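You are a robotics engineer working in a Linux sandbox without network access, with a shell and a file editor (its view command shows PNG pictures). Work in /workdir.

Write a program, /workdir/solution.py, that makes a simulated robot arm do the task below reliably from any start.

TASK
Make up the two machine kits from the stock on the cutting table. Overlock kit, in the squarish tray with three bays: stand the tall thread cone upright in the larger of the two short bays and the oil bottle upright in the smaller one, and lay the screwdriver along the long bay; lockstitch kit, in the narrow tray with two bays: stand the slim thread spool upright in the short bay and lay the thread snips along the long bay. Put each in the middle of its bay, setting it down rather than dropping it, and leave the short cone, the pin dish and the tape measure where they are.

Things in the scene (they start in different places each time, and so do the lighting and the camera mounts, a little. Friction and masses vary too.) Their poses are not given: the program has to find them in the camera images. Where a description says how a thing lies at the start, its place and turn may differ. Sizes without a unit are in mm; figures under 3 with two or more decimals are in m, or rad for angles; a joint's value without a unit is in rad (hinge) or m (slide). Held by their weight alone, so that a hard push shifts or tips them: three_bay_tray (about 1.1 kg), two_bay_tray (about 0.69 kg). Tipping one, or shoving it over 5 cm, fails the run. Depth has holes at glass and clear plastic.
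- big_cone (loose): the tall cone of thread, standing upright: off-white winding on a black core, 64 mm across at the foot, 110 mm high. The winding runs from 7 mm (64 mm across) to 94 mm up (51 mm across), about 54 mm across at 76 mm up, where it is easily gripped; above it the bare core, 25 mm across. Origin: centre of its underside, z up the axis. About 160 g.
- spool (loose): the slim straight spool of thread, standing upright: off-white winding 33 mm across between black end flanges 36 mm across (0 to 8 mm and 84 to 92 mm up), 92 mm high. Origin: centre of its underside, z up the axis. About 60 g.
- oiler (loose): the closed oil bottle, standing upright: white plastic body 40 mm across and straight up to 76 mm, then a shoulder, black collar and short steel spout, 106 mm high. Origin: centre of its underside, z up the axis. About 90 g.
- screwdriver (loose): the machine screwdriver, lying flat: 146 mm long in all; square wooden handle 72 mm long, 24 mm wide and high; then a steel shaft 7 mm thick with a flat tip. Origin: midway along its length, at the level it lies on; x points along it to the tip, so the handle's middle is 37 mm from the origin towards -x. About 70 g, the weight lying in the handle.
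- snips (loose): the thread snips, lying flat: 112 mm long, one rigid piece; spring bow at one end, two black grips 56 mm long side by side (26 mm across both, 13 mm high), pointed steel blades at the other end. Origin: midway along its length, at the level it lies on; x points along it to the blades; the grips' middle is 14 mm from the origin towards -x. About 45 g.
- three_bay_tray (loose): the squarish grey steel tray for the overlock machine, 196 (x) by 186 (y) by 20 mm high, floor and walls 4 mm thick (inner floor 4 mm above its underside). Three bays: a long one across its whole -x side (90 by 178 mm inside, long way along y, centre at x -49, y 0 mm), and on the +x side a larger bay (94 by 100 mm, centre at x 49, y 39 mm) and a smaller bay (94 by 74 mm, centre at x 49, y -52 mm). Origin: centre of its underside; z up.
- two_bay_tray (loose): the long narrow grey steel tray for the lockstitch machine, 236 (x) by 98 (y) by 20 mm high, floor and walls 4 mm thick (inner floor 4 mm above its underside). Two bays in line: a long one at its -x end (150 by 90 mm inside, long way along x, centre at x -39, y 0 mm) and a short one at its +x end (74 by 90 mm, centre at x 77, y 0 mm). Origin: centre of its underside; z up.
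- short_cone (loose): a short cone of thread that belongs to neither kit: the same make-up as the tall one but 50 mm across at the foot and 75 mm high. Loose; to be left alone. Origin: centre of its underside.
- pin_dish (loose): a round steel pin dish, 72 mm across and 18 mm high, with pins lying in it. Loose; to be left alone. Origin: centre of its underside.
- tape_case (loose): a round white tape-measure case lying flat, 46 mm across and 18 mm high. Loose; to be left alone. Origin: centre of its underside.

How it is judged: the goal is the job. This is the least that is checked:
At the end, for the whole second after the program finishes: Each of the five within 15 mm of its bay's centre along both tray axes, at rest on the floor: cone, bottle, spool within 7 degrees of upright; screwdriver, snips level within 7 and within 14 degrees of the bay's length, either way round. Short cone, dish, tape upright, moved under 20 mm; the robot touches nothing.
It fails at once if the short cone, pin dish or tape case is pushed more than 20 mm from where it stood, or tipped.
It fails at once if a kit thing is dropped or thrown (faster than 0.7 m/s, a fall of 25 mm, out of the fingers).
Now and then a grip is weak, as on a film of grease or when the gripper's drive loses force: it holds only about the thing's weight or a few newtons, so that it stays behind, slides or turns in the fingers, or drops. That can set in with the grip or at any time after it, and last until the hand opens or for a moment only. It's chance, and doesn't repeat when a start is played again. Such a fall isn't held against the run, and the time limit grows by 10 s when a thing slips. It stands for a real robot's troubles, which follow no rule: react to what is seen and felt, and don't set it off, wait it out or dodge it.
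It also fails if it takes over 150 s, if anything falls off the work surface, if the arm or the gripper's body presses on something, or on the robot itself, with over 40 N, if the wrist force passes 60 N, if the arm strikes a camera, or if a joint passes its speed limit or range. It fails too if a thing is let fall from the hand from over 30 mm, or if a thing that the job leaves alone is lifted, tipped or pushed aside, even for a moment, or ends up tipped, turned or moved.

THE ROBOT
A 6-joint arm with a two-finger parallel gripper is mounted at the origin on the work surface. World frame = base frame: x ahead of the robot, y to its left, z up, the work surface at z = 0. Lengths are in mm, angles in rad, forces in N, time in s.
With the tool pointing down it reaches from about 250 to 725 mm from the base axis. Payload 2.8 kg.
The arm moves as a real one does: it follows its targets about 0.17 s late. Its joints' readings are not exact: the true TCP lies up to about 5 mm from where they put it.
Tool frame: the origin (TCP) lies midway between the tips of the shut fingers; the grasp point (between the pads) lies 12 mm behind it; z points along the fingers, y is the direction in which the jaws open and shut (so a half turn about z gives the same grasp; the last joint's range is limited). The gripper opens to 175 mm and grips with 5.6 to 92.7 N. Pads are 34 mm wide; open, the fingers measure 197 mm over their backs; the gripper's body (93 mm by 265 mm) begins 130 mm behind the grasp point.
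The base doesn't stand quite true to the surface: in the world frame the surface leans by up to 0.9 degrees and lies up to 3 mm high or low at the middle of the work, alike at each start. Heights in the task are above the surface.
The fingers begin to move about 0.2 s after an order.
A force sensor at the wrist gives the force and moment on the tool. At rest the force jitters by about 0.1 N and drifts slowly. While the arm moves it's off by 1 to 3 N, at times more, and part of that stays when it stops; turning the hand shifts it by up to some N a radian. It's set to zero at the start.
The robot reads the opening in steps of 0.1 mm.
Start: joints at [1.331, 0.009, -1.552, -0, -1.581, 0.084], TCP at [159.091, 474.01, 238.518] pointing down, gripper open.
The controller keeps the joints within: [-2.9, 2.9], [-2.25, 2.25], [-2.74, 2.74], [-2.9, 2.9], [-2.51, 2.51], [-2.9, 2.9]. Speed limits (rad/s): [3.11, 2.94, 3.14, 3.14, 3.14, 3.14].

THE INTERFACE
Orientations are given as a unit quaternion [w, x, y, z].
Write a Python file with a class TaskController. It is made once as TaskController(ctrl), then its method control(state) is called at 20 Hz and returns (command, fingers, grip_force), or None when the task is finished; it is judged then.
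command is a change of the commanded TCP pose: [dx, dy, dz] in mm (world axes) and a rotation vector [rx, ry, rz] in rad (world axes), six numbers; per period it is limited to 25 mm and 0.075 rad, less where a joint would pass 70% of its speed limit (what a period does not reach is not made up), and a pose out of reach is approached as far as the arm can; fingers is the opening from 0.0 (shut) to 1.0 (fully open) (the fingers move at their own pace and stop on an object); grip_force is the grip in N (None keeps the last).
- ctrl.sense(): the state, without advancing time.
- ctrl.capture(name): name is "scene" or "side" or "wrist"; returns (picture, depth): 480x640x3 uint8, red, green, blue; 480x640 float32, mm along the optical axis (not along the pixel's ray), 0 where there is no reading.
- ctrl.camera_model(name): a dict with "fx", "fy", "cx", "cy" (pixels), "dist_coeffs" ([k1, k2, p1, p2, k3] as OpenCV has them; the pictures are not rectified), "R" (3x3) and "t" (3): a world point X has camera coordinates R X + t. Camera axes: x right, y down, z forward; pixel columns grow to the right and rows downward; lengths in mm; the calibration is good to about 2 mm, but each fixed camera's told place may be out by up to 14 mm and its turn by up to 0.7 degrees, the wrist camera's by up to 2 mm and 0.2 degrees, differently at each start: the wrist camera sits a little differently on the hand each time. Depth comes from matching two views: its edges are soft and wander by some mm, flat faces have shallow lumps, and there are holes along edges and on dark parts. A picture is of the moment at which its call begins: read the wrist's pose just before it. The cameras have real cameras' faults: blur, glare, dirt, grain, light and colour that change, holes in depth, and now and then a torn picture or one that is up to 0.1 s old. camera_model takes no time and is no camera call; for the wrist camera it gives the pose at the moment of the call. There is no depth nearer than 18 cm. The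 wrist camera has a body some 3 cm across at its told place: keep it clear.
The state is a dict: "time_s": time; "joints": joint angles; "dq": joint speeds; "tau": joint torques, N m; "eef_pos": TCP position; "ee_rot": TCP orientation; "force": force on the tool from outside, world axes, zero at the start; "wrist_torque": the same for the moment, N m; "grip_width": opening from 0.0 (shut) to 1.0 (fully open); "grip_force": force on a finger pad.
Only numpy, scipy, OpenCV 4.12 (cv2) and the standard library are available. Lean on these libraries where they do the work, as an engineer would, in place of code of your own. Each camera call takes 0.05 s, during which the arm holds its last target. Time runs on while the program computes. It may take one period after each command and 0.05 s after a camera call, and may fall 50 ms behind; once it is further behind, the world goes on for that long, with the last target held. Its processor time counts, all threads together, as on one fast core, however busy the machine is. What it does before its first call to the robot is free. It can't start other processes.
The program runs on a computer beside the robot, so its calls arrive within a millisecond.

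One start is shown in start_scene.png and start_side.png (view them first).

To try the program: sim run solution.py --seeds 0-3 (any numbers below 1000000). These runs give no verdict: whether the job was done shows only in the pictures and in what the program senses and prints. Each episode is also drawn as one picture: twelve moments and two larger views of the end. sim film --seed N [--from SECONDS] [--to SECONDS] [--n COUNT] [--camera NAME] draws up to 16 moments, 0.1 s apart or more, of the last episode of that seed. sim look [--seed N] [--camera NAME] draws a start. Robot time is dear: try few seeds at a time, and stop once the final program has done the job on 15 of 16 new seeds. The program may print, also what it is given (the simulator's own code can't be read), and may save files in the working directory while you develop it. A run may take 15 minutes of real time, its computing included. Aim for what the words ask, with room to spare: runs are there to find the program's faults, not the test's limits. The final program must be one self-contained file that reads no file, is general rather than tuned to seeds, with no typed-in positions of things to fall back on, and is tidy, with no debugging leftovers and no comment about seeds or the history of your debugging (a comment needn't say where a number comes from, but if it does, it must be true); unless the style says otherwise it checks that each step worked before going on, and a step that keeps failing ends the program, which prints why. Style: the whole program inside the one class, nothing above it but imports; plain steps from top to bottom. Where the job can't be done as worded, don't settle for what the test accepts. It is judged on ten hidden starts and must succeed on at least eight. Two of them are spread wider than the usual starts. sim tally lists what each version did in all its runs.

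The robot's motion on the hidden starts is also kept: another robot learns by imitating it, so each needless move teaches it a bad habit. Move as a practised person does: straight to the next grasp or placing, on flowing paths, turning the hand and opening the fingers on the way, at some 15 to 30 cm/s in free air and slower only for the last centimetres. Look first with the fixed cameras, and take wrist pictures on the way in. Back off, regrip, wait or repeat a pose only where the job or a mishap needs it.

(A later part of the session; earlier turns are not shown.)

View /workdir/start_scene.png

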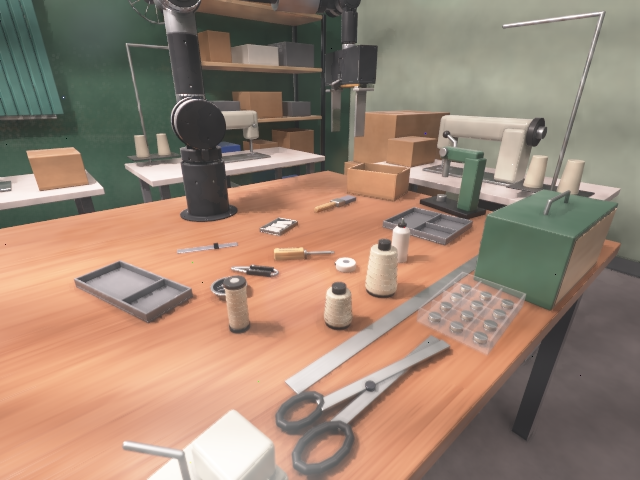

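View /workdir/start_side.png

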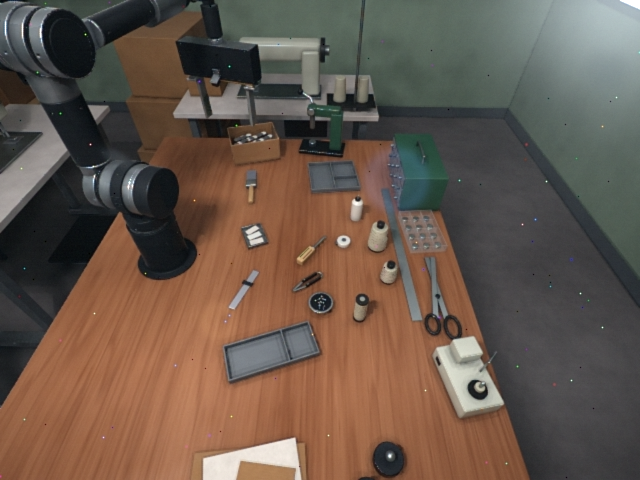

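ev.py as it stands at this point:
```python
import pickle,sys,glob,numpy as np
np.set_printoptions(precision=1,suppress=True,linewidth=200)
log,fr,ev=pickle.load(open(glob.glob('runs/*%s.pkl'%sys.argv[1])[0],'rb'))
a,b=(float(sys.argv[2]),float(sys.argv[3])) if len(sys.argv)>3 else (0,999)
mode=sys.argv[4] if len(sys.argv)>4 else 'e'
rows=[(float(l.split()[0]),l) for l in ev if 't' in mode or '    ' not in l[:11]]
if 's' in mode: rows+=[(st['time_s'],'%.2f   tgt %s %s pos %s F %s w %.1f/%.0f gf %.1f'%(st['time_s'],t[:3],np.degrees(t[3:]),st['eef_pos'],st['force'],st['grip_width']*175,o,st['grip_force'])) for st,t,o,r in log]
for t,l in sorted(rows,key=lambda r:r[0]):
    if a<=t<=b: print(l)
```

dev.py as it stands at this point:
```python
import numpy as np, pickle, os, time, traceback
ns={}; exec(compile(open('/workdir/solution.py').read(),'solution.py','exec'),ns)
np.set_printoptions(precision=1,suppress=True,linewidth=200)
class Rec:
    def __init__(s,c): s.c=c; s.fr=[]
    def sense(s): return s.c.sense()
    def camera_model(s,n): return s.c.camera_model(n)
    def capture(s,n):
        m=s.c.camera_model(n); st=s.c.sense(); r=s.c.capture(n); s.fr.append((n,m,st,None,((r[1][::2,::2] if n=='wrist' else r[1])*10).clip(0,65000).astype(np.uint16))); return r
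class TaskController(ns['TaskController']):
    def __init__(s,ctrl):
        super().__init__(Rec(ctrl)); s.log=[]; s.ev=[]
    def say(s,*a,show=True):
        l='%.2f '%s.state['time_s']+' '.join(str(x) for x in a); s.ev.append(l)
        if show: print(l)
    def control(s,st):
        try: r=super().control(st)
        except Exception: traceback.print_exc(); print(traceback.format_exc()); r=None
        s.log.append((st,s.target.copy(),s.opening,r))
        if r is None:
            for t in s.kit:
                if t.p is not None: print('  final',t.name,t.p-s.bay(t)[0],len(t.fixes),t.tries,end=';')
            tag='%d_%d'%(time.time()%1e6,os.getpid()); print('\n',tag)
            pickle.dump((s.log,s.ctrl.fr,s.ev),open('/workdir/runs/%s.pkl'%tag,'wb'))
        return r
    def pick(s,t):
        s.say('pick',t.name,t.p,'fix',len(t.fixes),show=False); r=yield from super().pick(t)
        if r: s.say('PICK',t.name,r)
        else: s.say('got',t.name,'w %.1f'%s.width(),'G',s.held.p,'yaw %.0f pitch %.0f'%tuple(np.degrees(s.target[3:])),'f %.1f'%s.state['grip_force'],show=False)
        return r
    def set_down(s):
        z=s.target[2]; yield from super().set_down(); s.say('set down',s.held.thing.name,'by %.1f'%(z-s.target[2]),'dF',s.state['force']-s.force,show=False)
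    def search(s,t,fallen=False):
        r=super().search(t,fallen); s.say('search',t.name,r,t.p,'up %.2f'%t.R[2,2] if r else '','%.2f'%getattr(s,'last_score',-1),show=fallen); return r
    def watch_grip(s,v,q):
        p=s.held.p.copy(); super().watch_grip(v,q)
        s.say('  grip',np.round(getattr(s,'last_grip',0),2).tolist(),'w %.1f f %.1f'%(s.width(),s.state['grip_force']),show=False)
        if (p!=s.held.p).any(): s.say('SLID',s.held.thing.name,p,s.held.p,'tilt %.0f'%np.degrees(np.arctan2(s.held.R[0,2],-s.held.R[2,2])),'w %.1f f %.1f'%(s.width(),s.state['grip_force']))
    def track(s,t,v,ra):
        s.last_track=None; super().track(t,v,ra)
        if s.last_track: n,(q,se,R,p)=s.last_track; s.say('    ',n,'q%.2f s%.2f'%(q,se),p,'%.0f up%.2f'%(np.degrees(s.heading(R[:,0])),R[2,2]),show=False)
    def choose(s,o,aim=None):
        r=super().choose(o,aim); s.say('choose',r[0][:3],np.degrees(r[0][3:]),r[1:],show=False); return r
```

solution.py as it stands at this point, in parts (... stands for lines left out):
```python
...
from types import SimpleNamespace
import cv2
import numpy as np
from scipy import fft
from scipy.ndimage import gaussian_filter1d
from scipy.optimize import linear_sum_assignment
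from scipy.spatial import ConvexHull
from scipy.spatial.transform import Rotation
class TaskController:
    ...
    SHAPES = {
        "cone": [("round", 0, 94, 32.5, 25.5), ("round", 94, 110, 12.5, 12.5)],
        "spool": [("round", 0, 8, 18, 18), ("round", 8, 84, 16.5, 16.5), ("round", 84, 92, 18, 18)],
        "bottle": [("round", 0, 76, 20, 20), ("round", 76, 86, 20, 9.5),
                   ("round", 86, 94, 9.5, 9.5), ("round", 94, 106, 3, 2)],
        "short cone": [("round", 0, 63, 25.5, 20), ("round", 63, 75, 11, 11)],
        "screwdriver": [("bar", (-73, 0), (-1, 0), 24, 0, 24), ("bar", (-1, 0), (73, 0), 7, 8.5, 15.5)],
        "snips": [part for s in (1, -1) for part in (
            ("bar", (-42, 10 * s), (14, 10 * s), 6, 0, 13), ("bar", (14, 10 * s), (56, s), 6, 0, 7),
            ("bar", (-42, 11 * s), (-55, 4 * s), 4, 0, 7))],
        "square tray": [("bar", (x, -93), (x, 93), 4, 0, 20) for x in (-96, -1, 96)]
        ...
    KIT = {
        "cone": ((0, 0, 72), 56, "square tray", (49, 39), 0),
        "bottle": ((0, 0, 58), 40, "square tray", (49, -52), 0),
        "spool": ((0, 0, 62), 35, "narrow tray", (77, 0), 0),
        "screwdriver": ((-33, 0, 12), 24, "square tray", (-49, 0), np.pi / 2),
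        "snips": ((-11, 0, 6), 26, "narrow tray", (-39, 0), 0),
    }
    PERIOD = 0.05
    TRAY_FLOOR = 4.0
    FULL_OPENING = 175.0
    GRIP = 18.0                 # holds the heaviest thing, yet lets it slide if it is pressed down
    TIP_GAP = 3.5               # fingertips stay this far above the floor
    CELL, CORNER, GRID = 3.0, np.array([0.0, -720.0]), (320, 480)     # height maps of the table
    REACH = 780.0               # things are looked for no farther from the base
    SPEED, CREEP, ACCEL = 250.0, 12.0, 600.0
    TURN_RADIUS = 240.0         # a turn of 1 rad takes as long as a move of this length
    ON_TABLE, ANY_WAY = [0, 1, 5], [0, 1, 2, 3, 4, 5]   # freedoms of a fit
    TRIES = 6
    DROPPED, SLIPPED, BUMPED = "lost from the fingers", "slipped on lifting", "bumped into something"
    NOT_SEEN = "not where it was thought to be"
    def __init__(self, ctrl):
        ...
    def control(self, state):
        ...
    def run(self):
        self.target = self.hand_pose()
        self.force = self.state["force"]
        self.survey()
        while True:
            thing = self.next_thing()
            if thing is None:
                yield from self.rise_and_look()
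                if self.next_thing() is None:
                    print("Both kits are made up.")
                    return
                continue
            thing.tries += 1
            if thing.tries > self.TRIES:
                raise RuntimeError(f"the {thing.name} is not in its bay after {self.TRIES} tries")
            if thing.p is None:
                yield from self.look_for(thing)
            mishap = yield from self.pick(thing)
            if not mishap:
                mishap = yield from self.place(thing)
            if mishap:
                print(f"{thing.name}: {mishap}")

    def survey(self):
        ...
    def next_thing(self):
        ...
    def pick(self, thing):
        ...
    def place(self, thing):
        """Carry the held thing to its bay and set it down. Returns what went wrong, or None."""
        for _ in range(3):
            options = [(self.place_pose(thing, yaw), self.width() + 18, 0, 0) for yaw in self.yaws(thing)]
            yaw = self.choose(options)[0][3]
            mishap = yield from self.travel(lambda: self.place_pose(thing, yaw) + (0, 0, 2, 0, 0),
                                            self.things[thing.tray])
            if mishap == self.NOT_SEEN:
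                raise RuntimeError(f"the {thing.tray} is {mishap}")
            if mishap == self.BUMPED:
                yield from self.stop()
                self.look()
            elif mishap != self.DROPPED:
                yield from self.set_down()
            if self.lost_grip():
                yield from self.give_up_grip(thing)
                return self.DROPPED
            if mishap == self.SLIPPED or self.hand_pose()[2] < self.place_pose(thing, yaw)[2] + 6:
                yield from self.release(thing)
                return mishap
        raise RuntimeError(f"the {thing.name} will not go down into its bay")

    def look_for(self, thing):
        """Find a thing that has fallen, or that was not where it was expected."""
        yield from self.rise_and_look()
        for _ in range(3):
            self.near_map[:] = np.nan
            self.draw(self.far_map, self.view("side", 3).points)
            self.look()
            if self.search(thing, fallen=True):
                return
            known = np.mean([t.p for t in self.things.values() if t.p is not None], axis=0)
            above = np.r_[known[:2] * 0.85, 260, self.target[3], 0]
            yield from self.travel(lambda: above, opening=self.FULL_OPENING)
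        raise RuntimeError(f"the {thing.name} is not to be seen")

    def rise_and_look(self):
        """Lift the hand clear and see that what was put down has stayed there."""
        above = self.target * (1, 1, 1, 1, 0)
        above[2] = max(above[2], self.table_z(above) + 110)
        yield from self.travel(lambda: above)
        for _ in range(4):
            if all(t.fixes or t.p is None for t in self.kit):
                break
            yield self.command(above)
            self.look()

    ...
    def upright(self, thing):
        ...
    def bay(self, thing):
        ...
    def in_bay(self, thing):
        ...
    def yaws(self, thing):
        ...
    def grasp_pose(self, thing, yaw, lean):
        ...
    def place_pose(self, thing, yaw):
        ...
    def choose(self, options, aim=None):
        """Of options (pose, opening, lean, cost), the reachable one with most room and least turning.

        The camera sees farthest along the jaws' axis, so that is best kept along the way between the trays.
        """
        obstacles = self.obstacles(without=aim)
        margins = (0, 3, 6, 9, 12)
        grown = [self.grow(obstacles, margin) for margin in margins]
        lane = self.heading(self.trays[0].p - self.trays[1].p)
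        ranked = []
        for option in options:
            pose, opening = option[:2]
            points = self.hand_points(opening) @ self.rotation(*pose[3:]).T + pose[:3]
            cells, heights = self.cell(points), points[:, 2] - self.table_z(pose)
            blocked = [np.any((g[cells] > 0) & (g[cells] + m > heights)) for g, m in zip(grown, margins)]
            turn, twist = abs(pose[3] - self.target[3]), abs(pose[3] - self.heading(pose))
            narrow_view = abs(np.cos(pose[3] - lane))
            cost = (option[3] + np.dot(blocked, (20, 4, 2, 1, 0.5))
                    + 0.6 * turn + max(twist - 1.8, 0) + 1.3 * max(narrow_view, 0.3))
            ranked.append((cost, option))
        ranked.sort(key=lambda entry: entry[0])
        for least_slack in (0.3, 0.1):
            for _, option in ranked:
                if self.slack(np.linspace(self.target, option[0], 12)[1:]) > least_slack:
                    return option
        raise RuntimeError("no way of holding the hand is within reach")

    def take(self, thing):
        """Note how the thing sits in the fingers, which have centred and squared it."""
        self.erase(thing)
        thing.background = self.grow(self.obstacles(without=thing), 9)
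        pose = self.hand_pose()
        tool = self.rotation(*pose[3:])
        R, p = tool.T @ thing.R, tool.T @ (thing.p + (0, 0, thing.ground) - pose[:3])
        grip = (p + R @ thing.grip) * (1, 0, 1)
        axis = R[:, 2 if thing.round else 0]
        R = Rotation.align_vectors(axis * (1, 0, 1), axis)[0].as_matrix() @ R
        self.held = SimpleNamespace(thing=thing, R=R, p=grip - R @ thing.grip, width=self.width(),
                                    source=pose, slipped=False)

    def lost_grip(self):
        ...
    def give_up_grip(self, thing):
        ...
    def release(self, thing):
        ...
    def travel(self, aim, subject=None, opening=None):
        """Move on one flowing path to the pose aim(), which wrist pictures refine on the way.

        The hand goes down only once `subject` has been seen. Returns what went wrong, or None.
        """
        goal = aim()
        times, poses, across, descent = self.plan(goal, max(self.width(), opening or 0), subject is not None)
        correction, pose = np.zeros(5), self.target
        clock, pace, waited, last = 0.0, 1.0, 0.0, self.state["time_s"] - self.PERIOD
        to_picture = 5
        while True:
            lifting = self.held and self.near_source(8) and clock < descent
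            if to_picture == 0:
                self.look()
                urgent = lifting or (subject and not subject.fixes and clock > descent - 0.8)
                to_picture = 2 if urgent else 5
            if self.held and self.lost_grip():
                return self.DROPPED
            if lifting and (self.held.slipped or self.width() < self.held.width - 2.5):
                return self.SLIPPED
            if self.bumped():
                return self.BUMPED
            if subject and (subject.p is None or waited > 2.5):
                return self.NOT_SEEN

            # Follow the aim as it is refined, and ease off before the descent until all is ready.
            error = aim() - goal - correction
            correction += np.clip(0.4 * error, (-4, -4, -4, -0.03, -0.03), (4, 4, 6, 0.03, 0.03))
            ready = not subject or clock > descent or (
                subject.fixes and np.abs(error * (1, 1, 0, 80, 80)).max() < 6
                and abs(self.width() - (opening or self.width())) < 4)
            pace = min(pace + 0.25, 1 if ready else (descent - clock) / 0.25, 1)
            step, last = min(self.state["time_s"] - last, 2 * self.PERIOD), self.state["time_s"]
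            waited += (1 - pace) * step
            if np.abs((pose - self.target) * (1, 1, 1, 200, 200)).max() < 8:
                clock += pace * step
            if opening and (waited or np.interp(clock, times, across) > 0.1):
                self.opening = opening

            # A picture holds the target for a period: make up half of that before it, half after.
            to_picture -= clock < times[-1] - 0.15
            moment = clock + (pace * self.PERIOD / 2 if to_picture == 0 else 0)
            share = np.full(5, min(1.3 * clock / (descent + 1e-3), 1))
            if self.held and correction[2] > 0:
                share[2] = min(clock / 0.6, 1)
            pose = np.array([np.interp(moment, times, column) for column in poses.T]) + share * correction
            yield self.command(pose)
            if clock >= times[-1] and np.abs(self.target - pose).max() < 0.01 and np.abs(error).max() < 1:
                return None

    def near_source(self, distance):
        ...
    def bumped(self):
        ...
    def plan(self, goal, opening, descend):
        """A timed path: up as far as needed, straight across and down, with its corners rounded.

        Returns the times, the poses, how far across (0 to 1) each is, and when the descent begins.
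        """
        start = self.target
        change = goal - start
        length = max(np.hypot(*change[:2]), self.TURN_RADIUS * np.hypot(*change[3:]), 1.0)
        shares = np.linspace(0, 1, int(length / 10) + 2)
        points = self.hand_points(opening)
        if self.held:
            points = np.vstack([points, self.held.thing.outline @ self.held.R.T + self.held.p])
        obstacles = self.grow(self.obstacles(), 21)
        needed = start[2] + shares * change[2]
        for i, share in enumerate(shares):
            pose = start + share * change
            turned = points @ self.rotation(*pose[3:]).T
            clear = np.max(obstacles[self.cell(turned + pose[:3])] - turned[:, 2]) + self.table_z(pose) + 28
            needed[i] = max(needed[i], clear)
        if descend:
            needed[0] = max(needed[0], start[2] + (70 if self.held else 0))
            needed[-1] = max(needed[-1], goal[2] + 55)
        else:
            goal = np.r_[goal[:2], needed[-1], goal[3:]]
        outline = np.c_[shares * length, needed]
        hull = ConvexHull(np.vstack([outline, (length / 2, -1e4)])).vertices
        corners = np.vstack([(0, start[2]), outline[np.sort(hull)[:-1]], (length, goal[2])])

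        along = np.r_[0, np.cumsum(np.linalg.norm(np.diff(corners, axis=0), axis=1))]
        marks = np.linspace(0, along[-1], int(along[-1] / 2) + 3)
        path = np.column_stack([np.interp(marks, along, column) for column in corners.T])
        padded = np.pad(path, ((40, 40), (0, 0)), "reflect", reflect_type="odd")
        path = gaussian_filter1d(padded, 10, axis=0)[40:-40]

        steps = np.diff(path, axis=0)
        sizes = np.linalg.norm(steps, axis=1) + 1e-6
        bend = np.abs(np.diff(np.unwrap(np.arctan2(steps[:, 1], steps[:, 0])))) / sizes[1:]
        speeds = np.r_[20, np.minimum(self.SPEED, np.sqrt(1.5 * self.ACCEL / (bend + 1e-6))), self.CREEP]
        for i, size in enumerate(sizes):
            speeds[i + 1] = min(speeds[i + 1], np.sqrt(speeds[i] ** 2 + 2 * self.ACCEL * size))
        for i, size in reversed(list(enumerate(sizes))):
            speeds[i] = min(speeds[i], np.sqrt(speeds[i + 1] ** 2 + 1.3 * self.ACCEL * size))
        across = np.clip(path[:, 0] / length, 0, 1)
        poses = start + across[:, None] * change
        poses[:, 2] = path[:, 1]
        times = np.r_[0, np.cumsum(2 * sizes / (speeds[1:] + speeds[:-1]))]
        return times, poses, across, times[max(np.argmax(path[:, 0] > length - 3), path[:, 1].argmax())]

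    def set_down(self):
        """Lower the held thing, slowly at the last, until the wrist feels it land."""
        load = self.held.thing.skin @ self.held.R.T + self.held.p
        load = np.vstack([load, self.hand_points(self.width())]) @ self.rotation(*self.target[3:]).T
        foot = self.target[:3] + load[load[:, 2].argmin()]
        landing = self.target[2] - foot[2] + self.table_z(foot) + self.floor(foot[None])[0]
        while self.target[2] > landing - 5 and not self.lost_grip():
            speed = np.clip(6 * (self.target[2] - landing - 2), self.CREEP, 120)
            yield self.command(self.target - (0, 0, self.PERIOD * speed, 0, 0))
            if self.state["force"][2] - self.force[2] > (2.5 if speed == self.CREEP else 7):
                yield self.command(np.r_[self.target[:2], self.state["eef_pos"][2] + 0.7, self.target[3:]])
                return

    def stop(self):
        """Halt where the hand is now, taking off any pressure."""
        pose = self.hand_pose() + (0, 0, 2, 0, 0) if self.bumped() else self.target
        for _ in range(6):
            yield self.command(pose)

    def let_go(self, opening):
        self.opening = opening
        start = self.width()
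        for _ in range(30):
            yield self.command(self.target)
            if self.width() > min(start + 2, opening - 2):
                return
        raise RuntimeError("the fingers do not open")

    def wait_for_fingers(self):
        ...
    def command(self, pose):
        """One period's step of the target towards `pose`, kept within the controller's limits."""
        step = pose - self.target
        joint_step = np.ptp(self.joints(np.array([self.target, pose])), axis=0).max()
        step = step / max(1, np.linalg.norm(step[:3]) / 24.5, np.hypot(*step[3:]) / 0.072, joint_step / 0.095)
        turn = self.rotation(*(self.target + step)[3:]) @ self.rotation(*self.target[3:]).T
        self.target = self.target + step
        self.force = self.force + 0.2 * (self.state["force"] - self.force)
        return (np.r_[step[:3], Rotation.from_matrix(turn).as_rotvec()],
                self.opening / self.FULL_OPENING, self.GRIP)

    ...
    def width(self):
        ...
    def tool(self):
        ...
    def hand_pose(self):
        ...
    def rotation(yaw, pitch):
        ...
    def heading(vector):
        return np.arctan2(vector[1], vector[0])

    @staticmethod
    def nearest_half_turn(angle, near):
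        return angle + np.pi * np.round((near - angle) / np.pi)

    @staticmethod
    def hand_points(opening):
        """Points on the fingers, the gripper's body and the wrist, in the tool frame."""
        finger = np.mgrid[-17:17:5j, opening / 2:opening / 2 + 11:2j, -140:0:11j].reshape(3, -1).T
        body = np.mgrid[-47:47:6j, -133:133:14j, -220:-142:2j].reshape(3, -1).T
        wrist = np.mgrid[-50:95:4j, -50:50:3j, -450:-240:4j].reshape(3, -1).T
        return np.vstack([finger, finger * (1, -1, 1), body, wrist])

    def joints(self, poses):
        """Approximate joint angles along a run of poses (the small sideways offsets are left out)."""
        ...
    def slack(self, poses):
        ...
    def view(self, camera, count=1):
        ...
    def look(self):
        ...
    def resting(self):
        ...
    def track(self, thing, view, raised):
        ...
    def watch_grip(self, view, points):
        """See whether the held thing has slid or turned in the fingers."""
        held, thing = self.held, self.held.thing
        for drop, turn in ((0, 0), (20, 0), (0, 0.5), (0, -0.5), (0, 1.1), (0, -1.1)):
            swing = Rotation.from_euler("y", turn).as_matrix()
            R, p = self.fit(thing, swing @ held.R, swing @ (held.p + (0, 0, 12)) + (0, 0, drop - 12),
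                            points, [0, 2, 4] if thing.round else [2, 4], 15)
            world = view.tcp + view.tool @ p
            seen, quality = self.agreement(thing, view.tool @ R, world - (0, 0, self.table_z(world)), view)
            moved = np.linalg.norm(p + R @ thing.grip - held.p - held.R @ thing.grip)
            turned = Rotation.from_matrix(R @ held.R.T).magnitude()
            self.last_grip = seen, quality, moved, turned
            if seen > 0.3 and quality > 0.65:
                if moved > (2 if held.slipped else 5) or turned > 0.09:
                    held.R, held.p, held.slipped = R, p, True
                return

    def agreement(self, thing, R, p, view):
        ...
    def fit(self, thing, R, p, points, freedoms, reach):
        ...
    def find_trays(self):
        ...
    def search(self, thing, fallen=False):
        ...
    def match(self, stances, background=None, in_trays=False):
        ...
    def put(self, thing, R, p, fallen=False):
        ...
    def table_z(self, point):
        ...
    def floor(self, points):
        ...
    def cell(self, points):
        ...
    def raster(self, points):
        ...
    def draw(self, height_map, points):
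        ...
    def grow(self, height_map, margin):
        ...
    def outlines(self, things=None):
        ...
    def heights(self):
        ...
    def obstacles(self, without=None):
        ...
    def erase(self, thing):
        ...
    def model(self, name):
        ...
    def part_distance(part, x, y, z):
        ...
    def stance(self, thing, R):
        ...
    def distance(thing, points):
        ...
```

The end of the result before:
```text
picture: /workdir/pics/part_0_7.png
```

```bash
cd /workdir; python3 ev.py 3374 33.2 34.3 s | cut -c1-120; python3 - <<'E'
s=open('solution.py').read()
def sub(a,b,new):
    global s
    i=s.index(a); j=s.index(b,i); s=s[:i]+new+s[j:]
def rep(a,b):
    global s
    assert a in s,a
    s=s.replace(a,b)
rep('''            if mishap == self.BUMPED:
                yield from self.stop()
                self.look()
            elif mishap != self.DROPPED:
                yield from self.set_down()
''','''            if mishap in (self.BUMPED, self.SLIPPED):
                yield from self.stop()
                self.look()
            if mishap in (None, self.SLIPPED):
                yield from self.set_down()
''')
sub("        yield from self.rise_and_look()\n        for _ in range(3):","        raise RuntimeError(f\"the {thing.name} is not to be seen",'''        yield from self.rise_and_look(160)
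        last = np.full(3, np.inf)
        for attempt in range(16):
            thing.p = None
            self.near_map[:] = np.nan
            self.draw(self.far_map, self.view("side", 3).points)
            self.look()
            if self.search(thing, fallen=True):
                middle = thing.p + thing.R @ thing.centre
                if np.linalg.norm(middle - last) < 8:       # it has stopped rolling
                    return
                last = middle
            elif attempt % 2:
                centre = np.mean([t.p for t in self.resting()], axis=0)
                above = np.r_[centre[:2] * 0.85, 260, 0, 0]
                yield from self.travel(lambda: above, opening=self.FULL_OPENING)
            yield self.command(self.target)
''')
rep("def rise_and_look(self):","def rise_and_look(self, height):")
rep("self.table_z(above) + 110)","self.table_z(above) + height)")
rep("yield from self.rise_and_look()","yield from self.rise_and_look(110)")
rep("self.width() < self.held.width - 2.5","self.width() < self.held.width - 1")
rep("self.plan(goal, max(self.width(), opening or 0), subject is not None)","self.plan(goal, opening or self.width(), subject is not None)")
rep('''        points = self.hand_points(opening)
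        if self.held:''','''        points = self.hand_points(*np.linspace(self.width() + 14, opening, 4))
        if self.held:''')
rep('''    def hand_points(opening):
        """Points on the fingers, the gripper's body and the wrist, in the tool frame."""
        finger = np.mgrid[-17:17:5j, opening / 2:opening / 2 + 11:2j, -140:0:11j].reshape(3, -1).T
''','''    def hand_points(*openings):
        """Points on the fingers (at these openings), the gripper's body and the wrist, in the tool frame."""
        finger = np.mgrid[-17:17:5j, 0:11:2j, -140:0:11j].reshape(3, -1).T
        finger = np.vstack([finger + (0, opening / 2, 0) for opening in openings])
''')
rep('''        for i, size in enumerate(sizes):
            speeds[i + 1]''','''        if self.held:       # a gentle first lift shows whether the thing comes along
            speeds[marks < 24] = np.minimum(speeds[marks < 24], 65)
        for i, size in enumerate(sizes):
            speeds[i + 1]''')
sub("        while self.target[2] > landing - 5","    def let_go",'''        while self.target[2] > landing - 5 and not self.lost_grip():
            speed = np.clip(6 * (self.target[2] - landing - 3), self.CREEP, 80 if self.held.seen else 20)
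            yield self.command(self.target - (0, 0, self.PERIOD * speed, 0, 0))
            near = self.state["eef_pos"][2] < landing + 2.5
            if self.state["force"][2] - self.force[2] > (1.6 if near else 5):
                break
        yield self.command(np.r_[self.target[:2], self.state["eef_pos"][2] + 0.7, self.target[3:]])

    def stop(self):
        """Halt where the hand is now, taking off any pressure."""
        pose = self.hand_pose() + (0, 0, 2 * self.bumped(), 0, 0)
        for _ in range(6):
            yield self.command(pose)

''')
rep('''        step = pose - self.target
''','''        if self.state["force"][2] > 20:     # pressing on something: go no lower
            pose = np.r_[pose[:2], max(pose[2], self.state["eef_pos"][2] + 1), pose[3:]]
        step = pose - self.target
''')
rep("source=pose, slipped=False)","source=pose, slipped=False, seen=True)")
rep("(0, 0), (20, 0), (0, 0.5)","(0, 0), (20, 0), (40, 0), (0, 0.5)")
rep('''            if seen > 0.3 and quality > 0.65:
''','''            held.seen = seen > 0.3 and quality > 0.65
            if held.seen:
''')
open('solution.py','w').write(s)
s=open('dev.py').read()
rep("        s.log.append(","""        if r is not None and s.held and s.held.thing.name in s.inj:
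            n=s.held.thing.name
            if s.t_inj is None and np.linalg.norm(st['eef_pos']-s.held.source[:3])>s.inj[n]: s.t_inj=st['time_s']; s.w_inj=s.width()+7; s.say('INJECT',n)
        if r is not None and s.t_inj is not None:
            if st['time_s']<s.t_inj+.25: r=(r[0],s.w_inj/175,r[2])
            else: s.t_inj=None; s.inj.pop(s.held.thing.name if s.held else '',None)
        s.log.append(""")
rep("s.log=[]; s.ev=[]","s.log=[]; s.ev=[]; s.inj=eval(open('/workdir/inject.txt').read()); s.t_inj=None")
rep("pickle.dump((s.log,s.ctrl.fr,s.ev)","pickle.dump((s.log,[f for f in s.ctrl.fr if f[0]=='wrist'][:330],s.ev)")
open('dev.py','w').write(s)
E
echo "{'cone':110,'spool':110}" > inject.txt; sim run dev.py --seeds 7-8
```

```text
33.21   tgt [558.5 337.6   1.8] [-18.9   0.1] pos [559.2 337.8  16.3] F [ 2.3 -1.1 -0.9] w 25.8/0 gf 18.0
33.26   tgt [558.5 337.6   1.2] [-18.9   0.1] pos [559.1 337.7  12. ] F [ 2.3 -0.6 -0.4] w 25.8/0 gf 18.0
33.31   tgt [558.5 337.6   0.6] [-18.9   0.1] pos [558.8 337.6   8.5] F [ 2.3 -1.2 -1.2] w 25.8/0 gf 18.0
33.36   tgt [558.5 337.6   0. ] [-18.9   0.1] pos [558.7 337.6   6. ] F [ 1.7 -1.4 -1. ] w 25.8/0 gf 18.0
33.41   tgt [558.5 337.6  -0.6] [-18.9   0.1] pos [558.7 337.6   4.4] F [ 1.7 -1.4 -0.6] w 25.8/0 gf 18.0
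33.46   tgt [558.5 337.6  -1.2] [-18.9   0.1] pos [558.8 337.7   3.2] F [ 2.  -1.5 -0.6] w 25.8/0 gf 18.0
33.51   tgt [558.5 337.6  -1.8] [-18.9   0.1] pos [558.9 337.8   2.4] F [ 2.1 -1.5 -0.5] w 25.8/0 gf 18.0
33.56   tgt [558.5 337.6  -2.4] [-18.9   0.1] pos [558.9 337.8   1.6] F [ 2.  -1.4 -0.3] w 25.8/0 gf 18.0
33.61   tgt [558.5 337.6  -3. ] [-18.9   0.1] pos [558.9 337.9   0.8] F [ 2.2 -1.3 -0.2] w 25.8/0 gf 18.0
33.66   tgt [558.5 337.6  -3.6] [-18.9   0.1] pos [558.9 337.9   0.1] F [ 2.2 -1.4  1.7] w 25.8/0 gf 18.0
33.71   tgt [558.5 337.6  -4.2] [-18.9   0.1] pos [558.9 337.9  -0.6] F [ 2.2 -1.8  1.9] w 25.8/0 gf 18.0
33.76   tgt [558.5 337.6  -4.8] [-18.9   0.1] pos [558.9 337.9  -1.2] F [ 2.3 -1.8  2. ] w 25.8/0 gf 18.0
33.81   tgt [558.5 337.6  -5.4] [-18.9   0.1] pos [558.9 337.9  -1.9] F [ 2.3 -1.7  1.9] w 25.8/0 gf 18.0
33.86   tgt [558.5 337.6  -5.4] [-18.9   0.1] pos [558.8 337.9  -2.7] F [ 2.3 -1.1  1.9] w 25.8/44 gf 18.0
33.86 set down snips by 7.2 dF [0.1 0.4 1. ]
33.91   tgt [558.5 337.6  -5.4] [-18.9   0.1] pos [558.8 337.8  -3.3] F [ 1.3 -0.7 10.4] w 26.0/44 gf 23.4
33.96   tgt [558.5 337.6  -5.4] [-18.9   0.1] pos [559.1 337.8  -3.3] F [ 1.8 -0.9 14.3] w 26.0/44 gf 24.7
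34.01   tgt [558.5 337.6  -5.4] [-18.9   0.1] pos [559.2 337.8  -3.3] F [ 1.6 -1.2 14.3] w 26.0/44 gf 24.6
34.06   tgt [558.5 337.6  -5.4] [-18.9   0.1] pos [559.3 337.8  -3.3] F [ 1.7 -1.1 14.3] w 26.0/44 gf 24.6
34.11   tgt [558.5 337.6  -3.6] [-18.9   0.1] pos [560.1 338.5  -3.3] F [ 4.7  4.6 15.5] w 31.4/44 gf 7.9
34.16   tgt [558.5 337.6  20.9] [-18.9   0. ] pos [560.6 339.1  -3.2] F [ 4.6  3.7 20.9] w 39.2/44 gf 10.4
34.21   tgt [558.5 337.6  20.9] [-18.9   0. ] pos [560.5 339.2  -3.1] F [ 4.6  4.4 21.6] w 42.3/44 gf 10.8
seed 7: ran (38.8 s, 0.85 s of it while the program computed)
  peaks (forces smoothed over 0.04 s; joint_speed as a share of its limit): {'wrist_N': 29.09, 'joint_speed': 0.46}
  printed:
    5.22 INJECT spool
    5.53 SLID spool [-0.6 -0.  50.9] [-0.7  0.  58.1] tilt 1 w 40.5 f 0.0
    6.08 SLID spool [-0.7  0.  58.1] [ 2.2  0.  64.9] tilt 1 w 35.0 f 17.9
    spool: bumped into something
    17.57 INJECT cone
    cone: lost from the fingers
    19.38 search cone True [ 540. -159.    0.] up 1.00 0.09
    19.70 search cone True [ 537. -159.    0.] up 1.00 0.10
    Both kits are made up.
      final cone [-0.8  4.5  0. ] 5 2;  final bottle [1.1 4.8 0. ] 3 1;  final spool [6.8 0.7 0. ] 4 1;  final screwdriver [-2.2  0.7  0. ] 3 1;  final snips [-0.3  2.8  0. ] 2 1;
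     215519_24103
seed 8: stopped at 31.12 s: the force at the wrist passed 60 N (31.12 s, 1.04 s of it while the program computed)
  peaks (forces smoothed over 0.04 s; joint_speed as a share of its limit): {'wrist_N': 62.15, 'joint_speed': 0.54}
  printed:
    4.83 SLID bottle [-0.5  0.  47.1] [ 2.3  0.  56.4] tilt 1 w 39.5 f 2.6
    5.18 SLID bottle [ 2.3  0.  56.4] [ 0.4  0.  65.5] tilt 1 w 39.5 f 2.6
    bottle: slipped on lifting
    13.83 INJECT spool
    spool: lost from the fingers
    15.08 search spool True [573.1 -29.4  18. ] up 0.00 0.09
    15.43 search spool True [573.1 -29.4  18. ] up 0.00 0.09
    25.72 INJECT cone
    26.02 SLID cone [-0.5 -0.  61.2] [-2.5  0.  70.6] tilt 1 w 60.0 f 0.0
    cone: lost from the fingers
    26.97 search cone True [591.   54.   32.4] up 0.00 0.10
    27.29 search cone True [591.   54.   32.4] up 0.00 0.10
    29.94 PICK cone bumped into something
    cone: bumped into something
seed 7 drawn, picture: /workdir/pics/film_31_7.png
seed 8 drawn, picture: /workdir/pics/film_31_8.png
2 run
```

View /workdir/pics/film_31_8.png

```bash
cd /workdir; ls -t runs | head -3; python3 ev.py 24103 5 8 s | cut -c1-130; sim film --seed 8 --from 15 --to 31 --n 16 --camera side
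```

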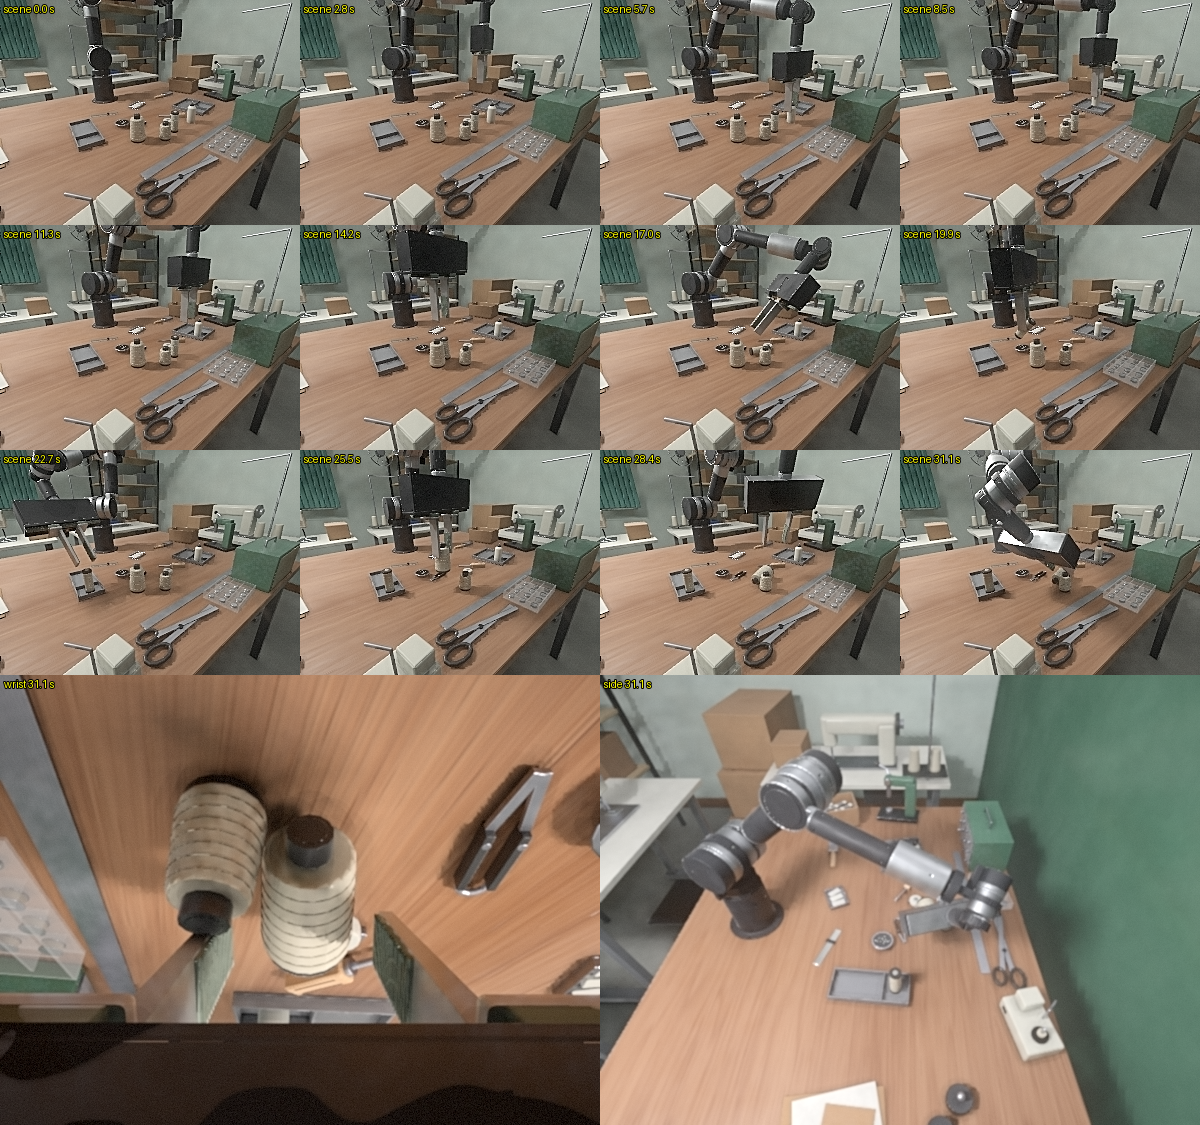

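```text
215519_24103.pkl
215335_3374.pkl
215333_3370.pkl
5.03   tgt [499.4 340.7 107. ] [11.4  0.1] pos [514.5 297.2 113.3] F [-0.1 -1.6 -0.2] w 34.6/0 gf 18.0
5.08   tgt [496.9 348.5 105.1] [11.4  0.1] pos [510.9 307.9 112.6] F [-0.1 -0.9  0. ] w 34.6/0 gf 18.0
5.12   tgt [494.  357.6 100. ] [11.4  0.1] pos [507.4 318.7 111.8] F [-0.  -0.7 -0.5] w 34.6/0 gf 18.0
5.17   tgt [492.2 363.1  91.2] [11.4  0.1] pos [504.  328.7 110.8] F [ 0.4 -1.9 -0.6] w 34.6/0 gf 18.0
5.22   grip [0.9, 0.96, 1.04, 0.02] w 34.6 f 18.0
5.22 INJECT spool
5.28   tgt [491.6 365.   83.2] [11.4  0.1] pos [497.1 345.4 106.8] F [-1.1 -0.6 -0.2] w 34.6/0 gf 18.0
5.33   tgt [491.3 365.8  75.7] [11.4  0.1] pos [495.  351.7 103.5] F [-0.9 -0.8  0.6] w 34.6/0 gf 18.0
5.38   tgt [491.2 366.1  69.3] [11.4  0.1] pos [494.  357.   98.9] F [-0.8 -1.5 -1.1] w 34.6/0 gf 18.0
5.42   tgt [491.2 366.3  61.4] [11.4  0.1] pos [493.9 361.3  93.6] F [-0.  -0.1  0.2] w 34.6/0 gf 18.0
5.47   tgt [491.  366.3  58.6] [11.4  0.3] pos [493.6 364.   87. ] F [0.1 0.2 0.5] w 38.5/0 gf 0.0
5.53   grip [0.92, 0.94, 7.2, 0.01] w 40.5 f 0.0
5.53 SLID spool [-0.6 -0.  50.9] [-0.7  0.  58.1] tilt 1 w 40.5 f 0.0
5.58   tgt [490.9 366.3  57.8] [11.4  0.4] pos [492.1 365.3  72.5] F [-0.1 -1.  -1.6] w 41.2/0 gf 0.0
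5.62   tgt [490.8 366.3  57.4] [11.4  0.4] pos [491.4 365.2  67. ] F [-0.  -1.6 -1.5] w 41.4/0 gf 0.0
5.67   tgt [490.8 366.3  57.4] [11.4  0.5] pos [491.2 365.   63.1] F [ 0.3 -2.2 -1. ] w 36.1/0 gf 0.1
5.72   tgt [492.7 365.   64.1] [11.4  0.4] pos [492.7 365.   62.1] F [ 1.  -5.3 29.5] w 35.0/0 gf 17.7
5.78   tgt [492.7 365.   64.1] [11.4  0.4] pos [493.9 365.3  62. ] F [ 0.5 -5.4 31.5] w 35.0/0 gf 17.8
5.83   tgt [492.7 365.   64.1] [11.4  0.4] pos [494.  365.3  62. ] F [-0.3 -4.9 21.4] w 35.0/0 gf 17.8
5.88   tgt [492.7 365.   64.1] [11.4  0.4] pos [494.  365.3  62.1] F [-0.1 -4.4 16.7] w 35.0/0 gf 17.9
5.92   tgt [492.7 365.   64.1] [11.4  0.4] pos [494.  365.3  62.1] F [-0.  -4.4 16.2] w 35.0/0 gf 17.9
5.97   tgt [492.7 365.   64.1] [11.4  0.4] pos [493.9 365.2  62.2] F [-0.1 -3.9 15.2] w 35.0/0 gf 17.8
6.03   tgt [492.7 365.   64.1] [11.4  0.4] pos [493.7 365.1  62.2] F [ 0.1 -3.2 13.2] w 35.0/53 gf 17.9
6.08   grip [0.92, 0.93, 7.86, 0.02] w 35.0 f 17.9
6.08 SLID spool [-0.7  0.  58.1] [ 2.2  0.  64.9] tilt 1 w 35.0 f 17.9
6.12   tgt [492.7 365.   64.1] [11.4  0.4] pos [493.5 365.   62.2] F [ 0.  -2.7 10.8] w 35.0/53 gf 17.9
6.17   tgt [492.7 365.   64.1] [11.4  0.4] pos [493.5 364.9  62.2] F [-0.  -2.4 10.3] w 35.0/53 gf 17.9
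6.22   tgt [492.7 365.   64.1] [11.4  0.4] pos [493.5 364.9  62.2] F [ 0.  -2.4 10.2] w 35.0/53 gf 17.9
6.28   tgt [492.7 365.   64.1] [11.4  0.4] pos [493.5 364.9  62.2] F [ 0.  -2.3 10.1] w 35.0/53 gf 17.9
6.33   tgt [492.7 365.   65.9] [11.4  0.4] pos [493.4 364.9  62.1] F [ 0.3 -1.5  0.4] w 40.4/53 gf 0.1
6.33 pick bottle [629.8  58.8   0. ] fix 0
6.33 choose [629.8  58.8  46. ] [11.4  0. ] (68, 0.0, 0.0)
6.38   tgt [492.8 365.   69.2] [11.4  0.4] pos [493.3 364.8  62.1] F [-0.3 -1.4 -0.5] w 48.3/53 gf 0.0
6.42   tgt [492.8 364.9  73.9] [11.4  0.4] pos [492.7 364.5  62.1] F [-0.1 -1.2 -0.3] w 51.3/53 gf 0.0
6.47   tgt [492.8 364.8  80.1] [11.4  0.4] pos [491.9 364.3  62.5] F [-0.2 -1.4 -0.8] w 52.4/53 gf 0.0
6.53   tgt [493.2 364.   92.2] [11.4  0.4] pos [491.5 364.2  64.3] F [-0.2 -1.4 -1.3] w 52.8/53 gf 0.0
6.58   tgt [494.4 361.2 103.6] [11.4  0.4] pos [491.4 364.4  67.8] F [-0.1 -1.6 -1.4] w 52.9/53 gf 0.0
6.67   tgt [496.  357.8 109.2] [11.4  0.4] pos [492.1 364.7  80.2] F [-0.1 -1.3 -0. ] w 53.1/53 gf 0.0
6.72   tgt [498.2 352.7 113.3] [11.4  0.4] pos [492.9 364.6  87.2] F [-0.7 -1.2 -0.6] w 53.1/53 gf 0.0
6.78   tgt [501.4 345.7 116. ] [11.4  0.4] pos [493.7 363.4  94.4] F [-0.5 -1.2  0.3] w 53.1/53 gf 0.0
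6.83   tgt [507.5 332.  118.1] [11.4  0.3] pos [495.  361.3 101.2] F [-0.7 -0.9  0.7] w 53.1/53 gf 0.0
6.88   tgt [514.9 315.4 119.2] [11.4  0.3] pos [496.9 357.8 107. ] F [-0.7 -0.3  0.9] w 53.1/68 gf 0.0
6.97   tgt [520.  304.  119.8] [11.4  0.3] pos [502.8 345.3 114.9] F [-0.9 -1.4  1.6] w 53.1/68 gf 0.0
7.03   tgt [525.1 292.6 120.4] [11.4  0.3] pos [506.9 338.  117.7] F [-0.9  0.5  1.4] w 53.1/68 gf 0.0
7.08   tgt [530.2 281.2 121. ] [11.4  0.3] pos [511.4 329.1 119.6] F [-0.6 -0.1  1. ] w 53.1/68 gf 0.0
7.12   tgt [537.9 264.1 121.9] [11.4  0.3] pos [516.2 318.6 120.7] F [-1.  -0.3  0.3] w 53.1/68 gf 0.0
7.17   tgt [545.5 247.  122.8] [11.4  0.2] pos [521.1 307.3 121.6] F [-0.6 -0.7  0.5] w 58.5/68 gf 0.0
7.28   tgt [550.6 235.6 123.3] [11.4  0.2] pos [531.6 283.6 123. ] F [ 1.1 -2.1  1. ] w 66.8/68 gf 0.0
7.33   tgt [555.7 224.2 123.9] [11.4  0.2] pos [536.4 272.9 123.6] F [ 0.  -0.5  0. ] w 67.6/68 gf 0.0
7.38   tgt [560.8 212.8 124.5] [11.4  0.2] pos [541.2 262.  124.3] F [-0.6 -0.6  0.4] w 67.9/68 gf 0.0
7.42   tgt [568.5 195.7 125.4] [11.4  0.2] pos [546.2 250.6 124.7] F [ 0.  -1.5  0. ] w 67.9/68 gf 0.0
7.47   tgt [576.1 178.6 126.3] [11.4  0.1] pos [550.9 238.7 124.8] F [-0.1 -0.7 -0.5] w 68.0/68 gf 0.0
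7.58   tgt [583.8 161.5 127.1] [11.4  0.1] pos [560.5 214.3 126. ] F [ 0.4 -2.2 -0.3] w 68.0/68 gf 0.0
7.62   tgt [591.9 145.3 126.7] [11.4  0.1] pos [565.4 203.7 127.3] F [ 0.  -0.1 -0.4] w 68.0/68 gf 0.0
7.72   tgt [597.4 134.5 126.4] [11.4  0.1] pos [576.1 180.8 129.4] F [ 0.8 -2.3 -0.4] w 68.0/68 gf 0.0
7.78   tgt [602.7 123.4 126.3] [11.4  0.1] pos [580.9 170.1 129.8] F [ 0.3 -0.9  0. ] w 68.0/68 gf 0.0
7.83   tgt [607.8 112.4 126.2] [11.4  0.1] pos [586.  159.2 130. ] F [-0.2 -1.2 -0.6] w 68.0/68 gf 0.0
7.88   tgt [614.7  97.2 125.9] [11.4  0. ] pos [591.4 148.2 130. ] F [ 0.  -0.9  0.9] w 68.0/68 gf 0.0
7.92   tgt [619.3  87.8 124. ] [11.4  0. ] pos [596.8 137.  129.9] F [-0.4 -0.8 -0.4] w 68.0/68 gf 0.0
picture: /workdir/pics/part_1_8.png
```

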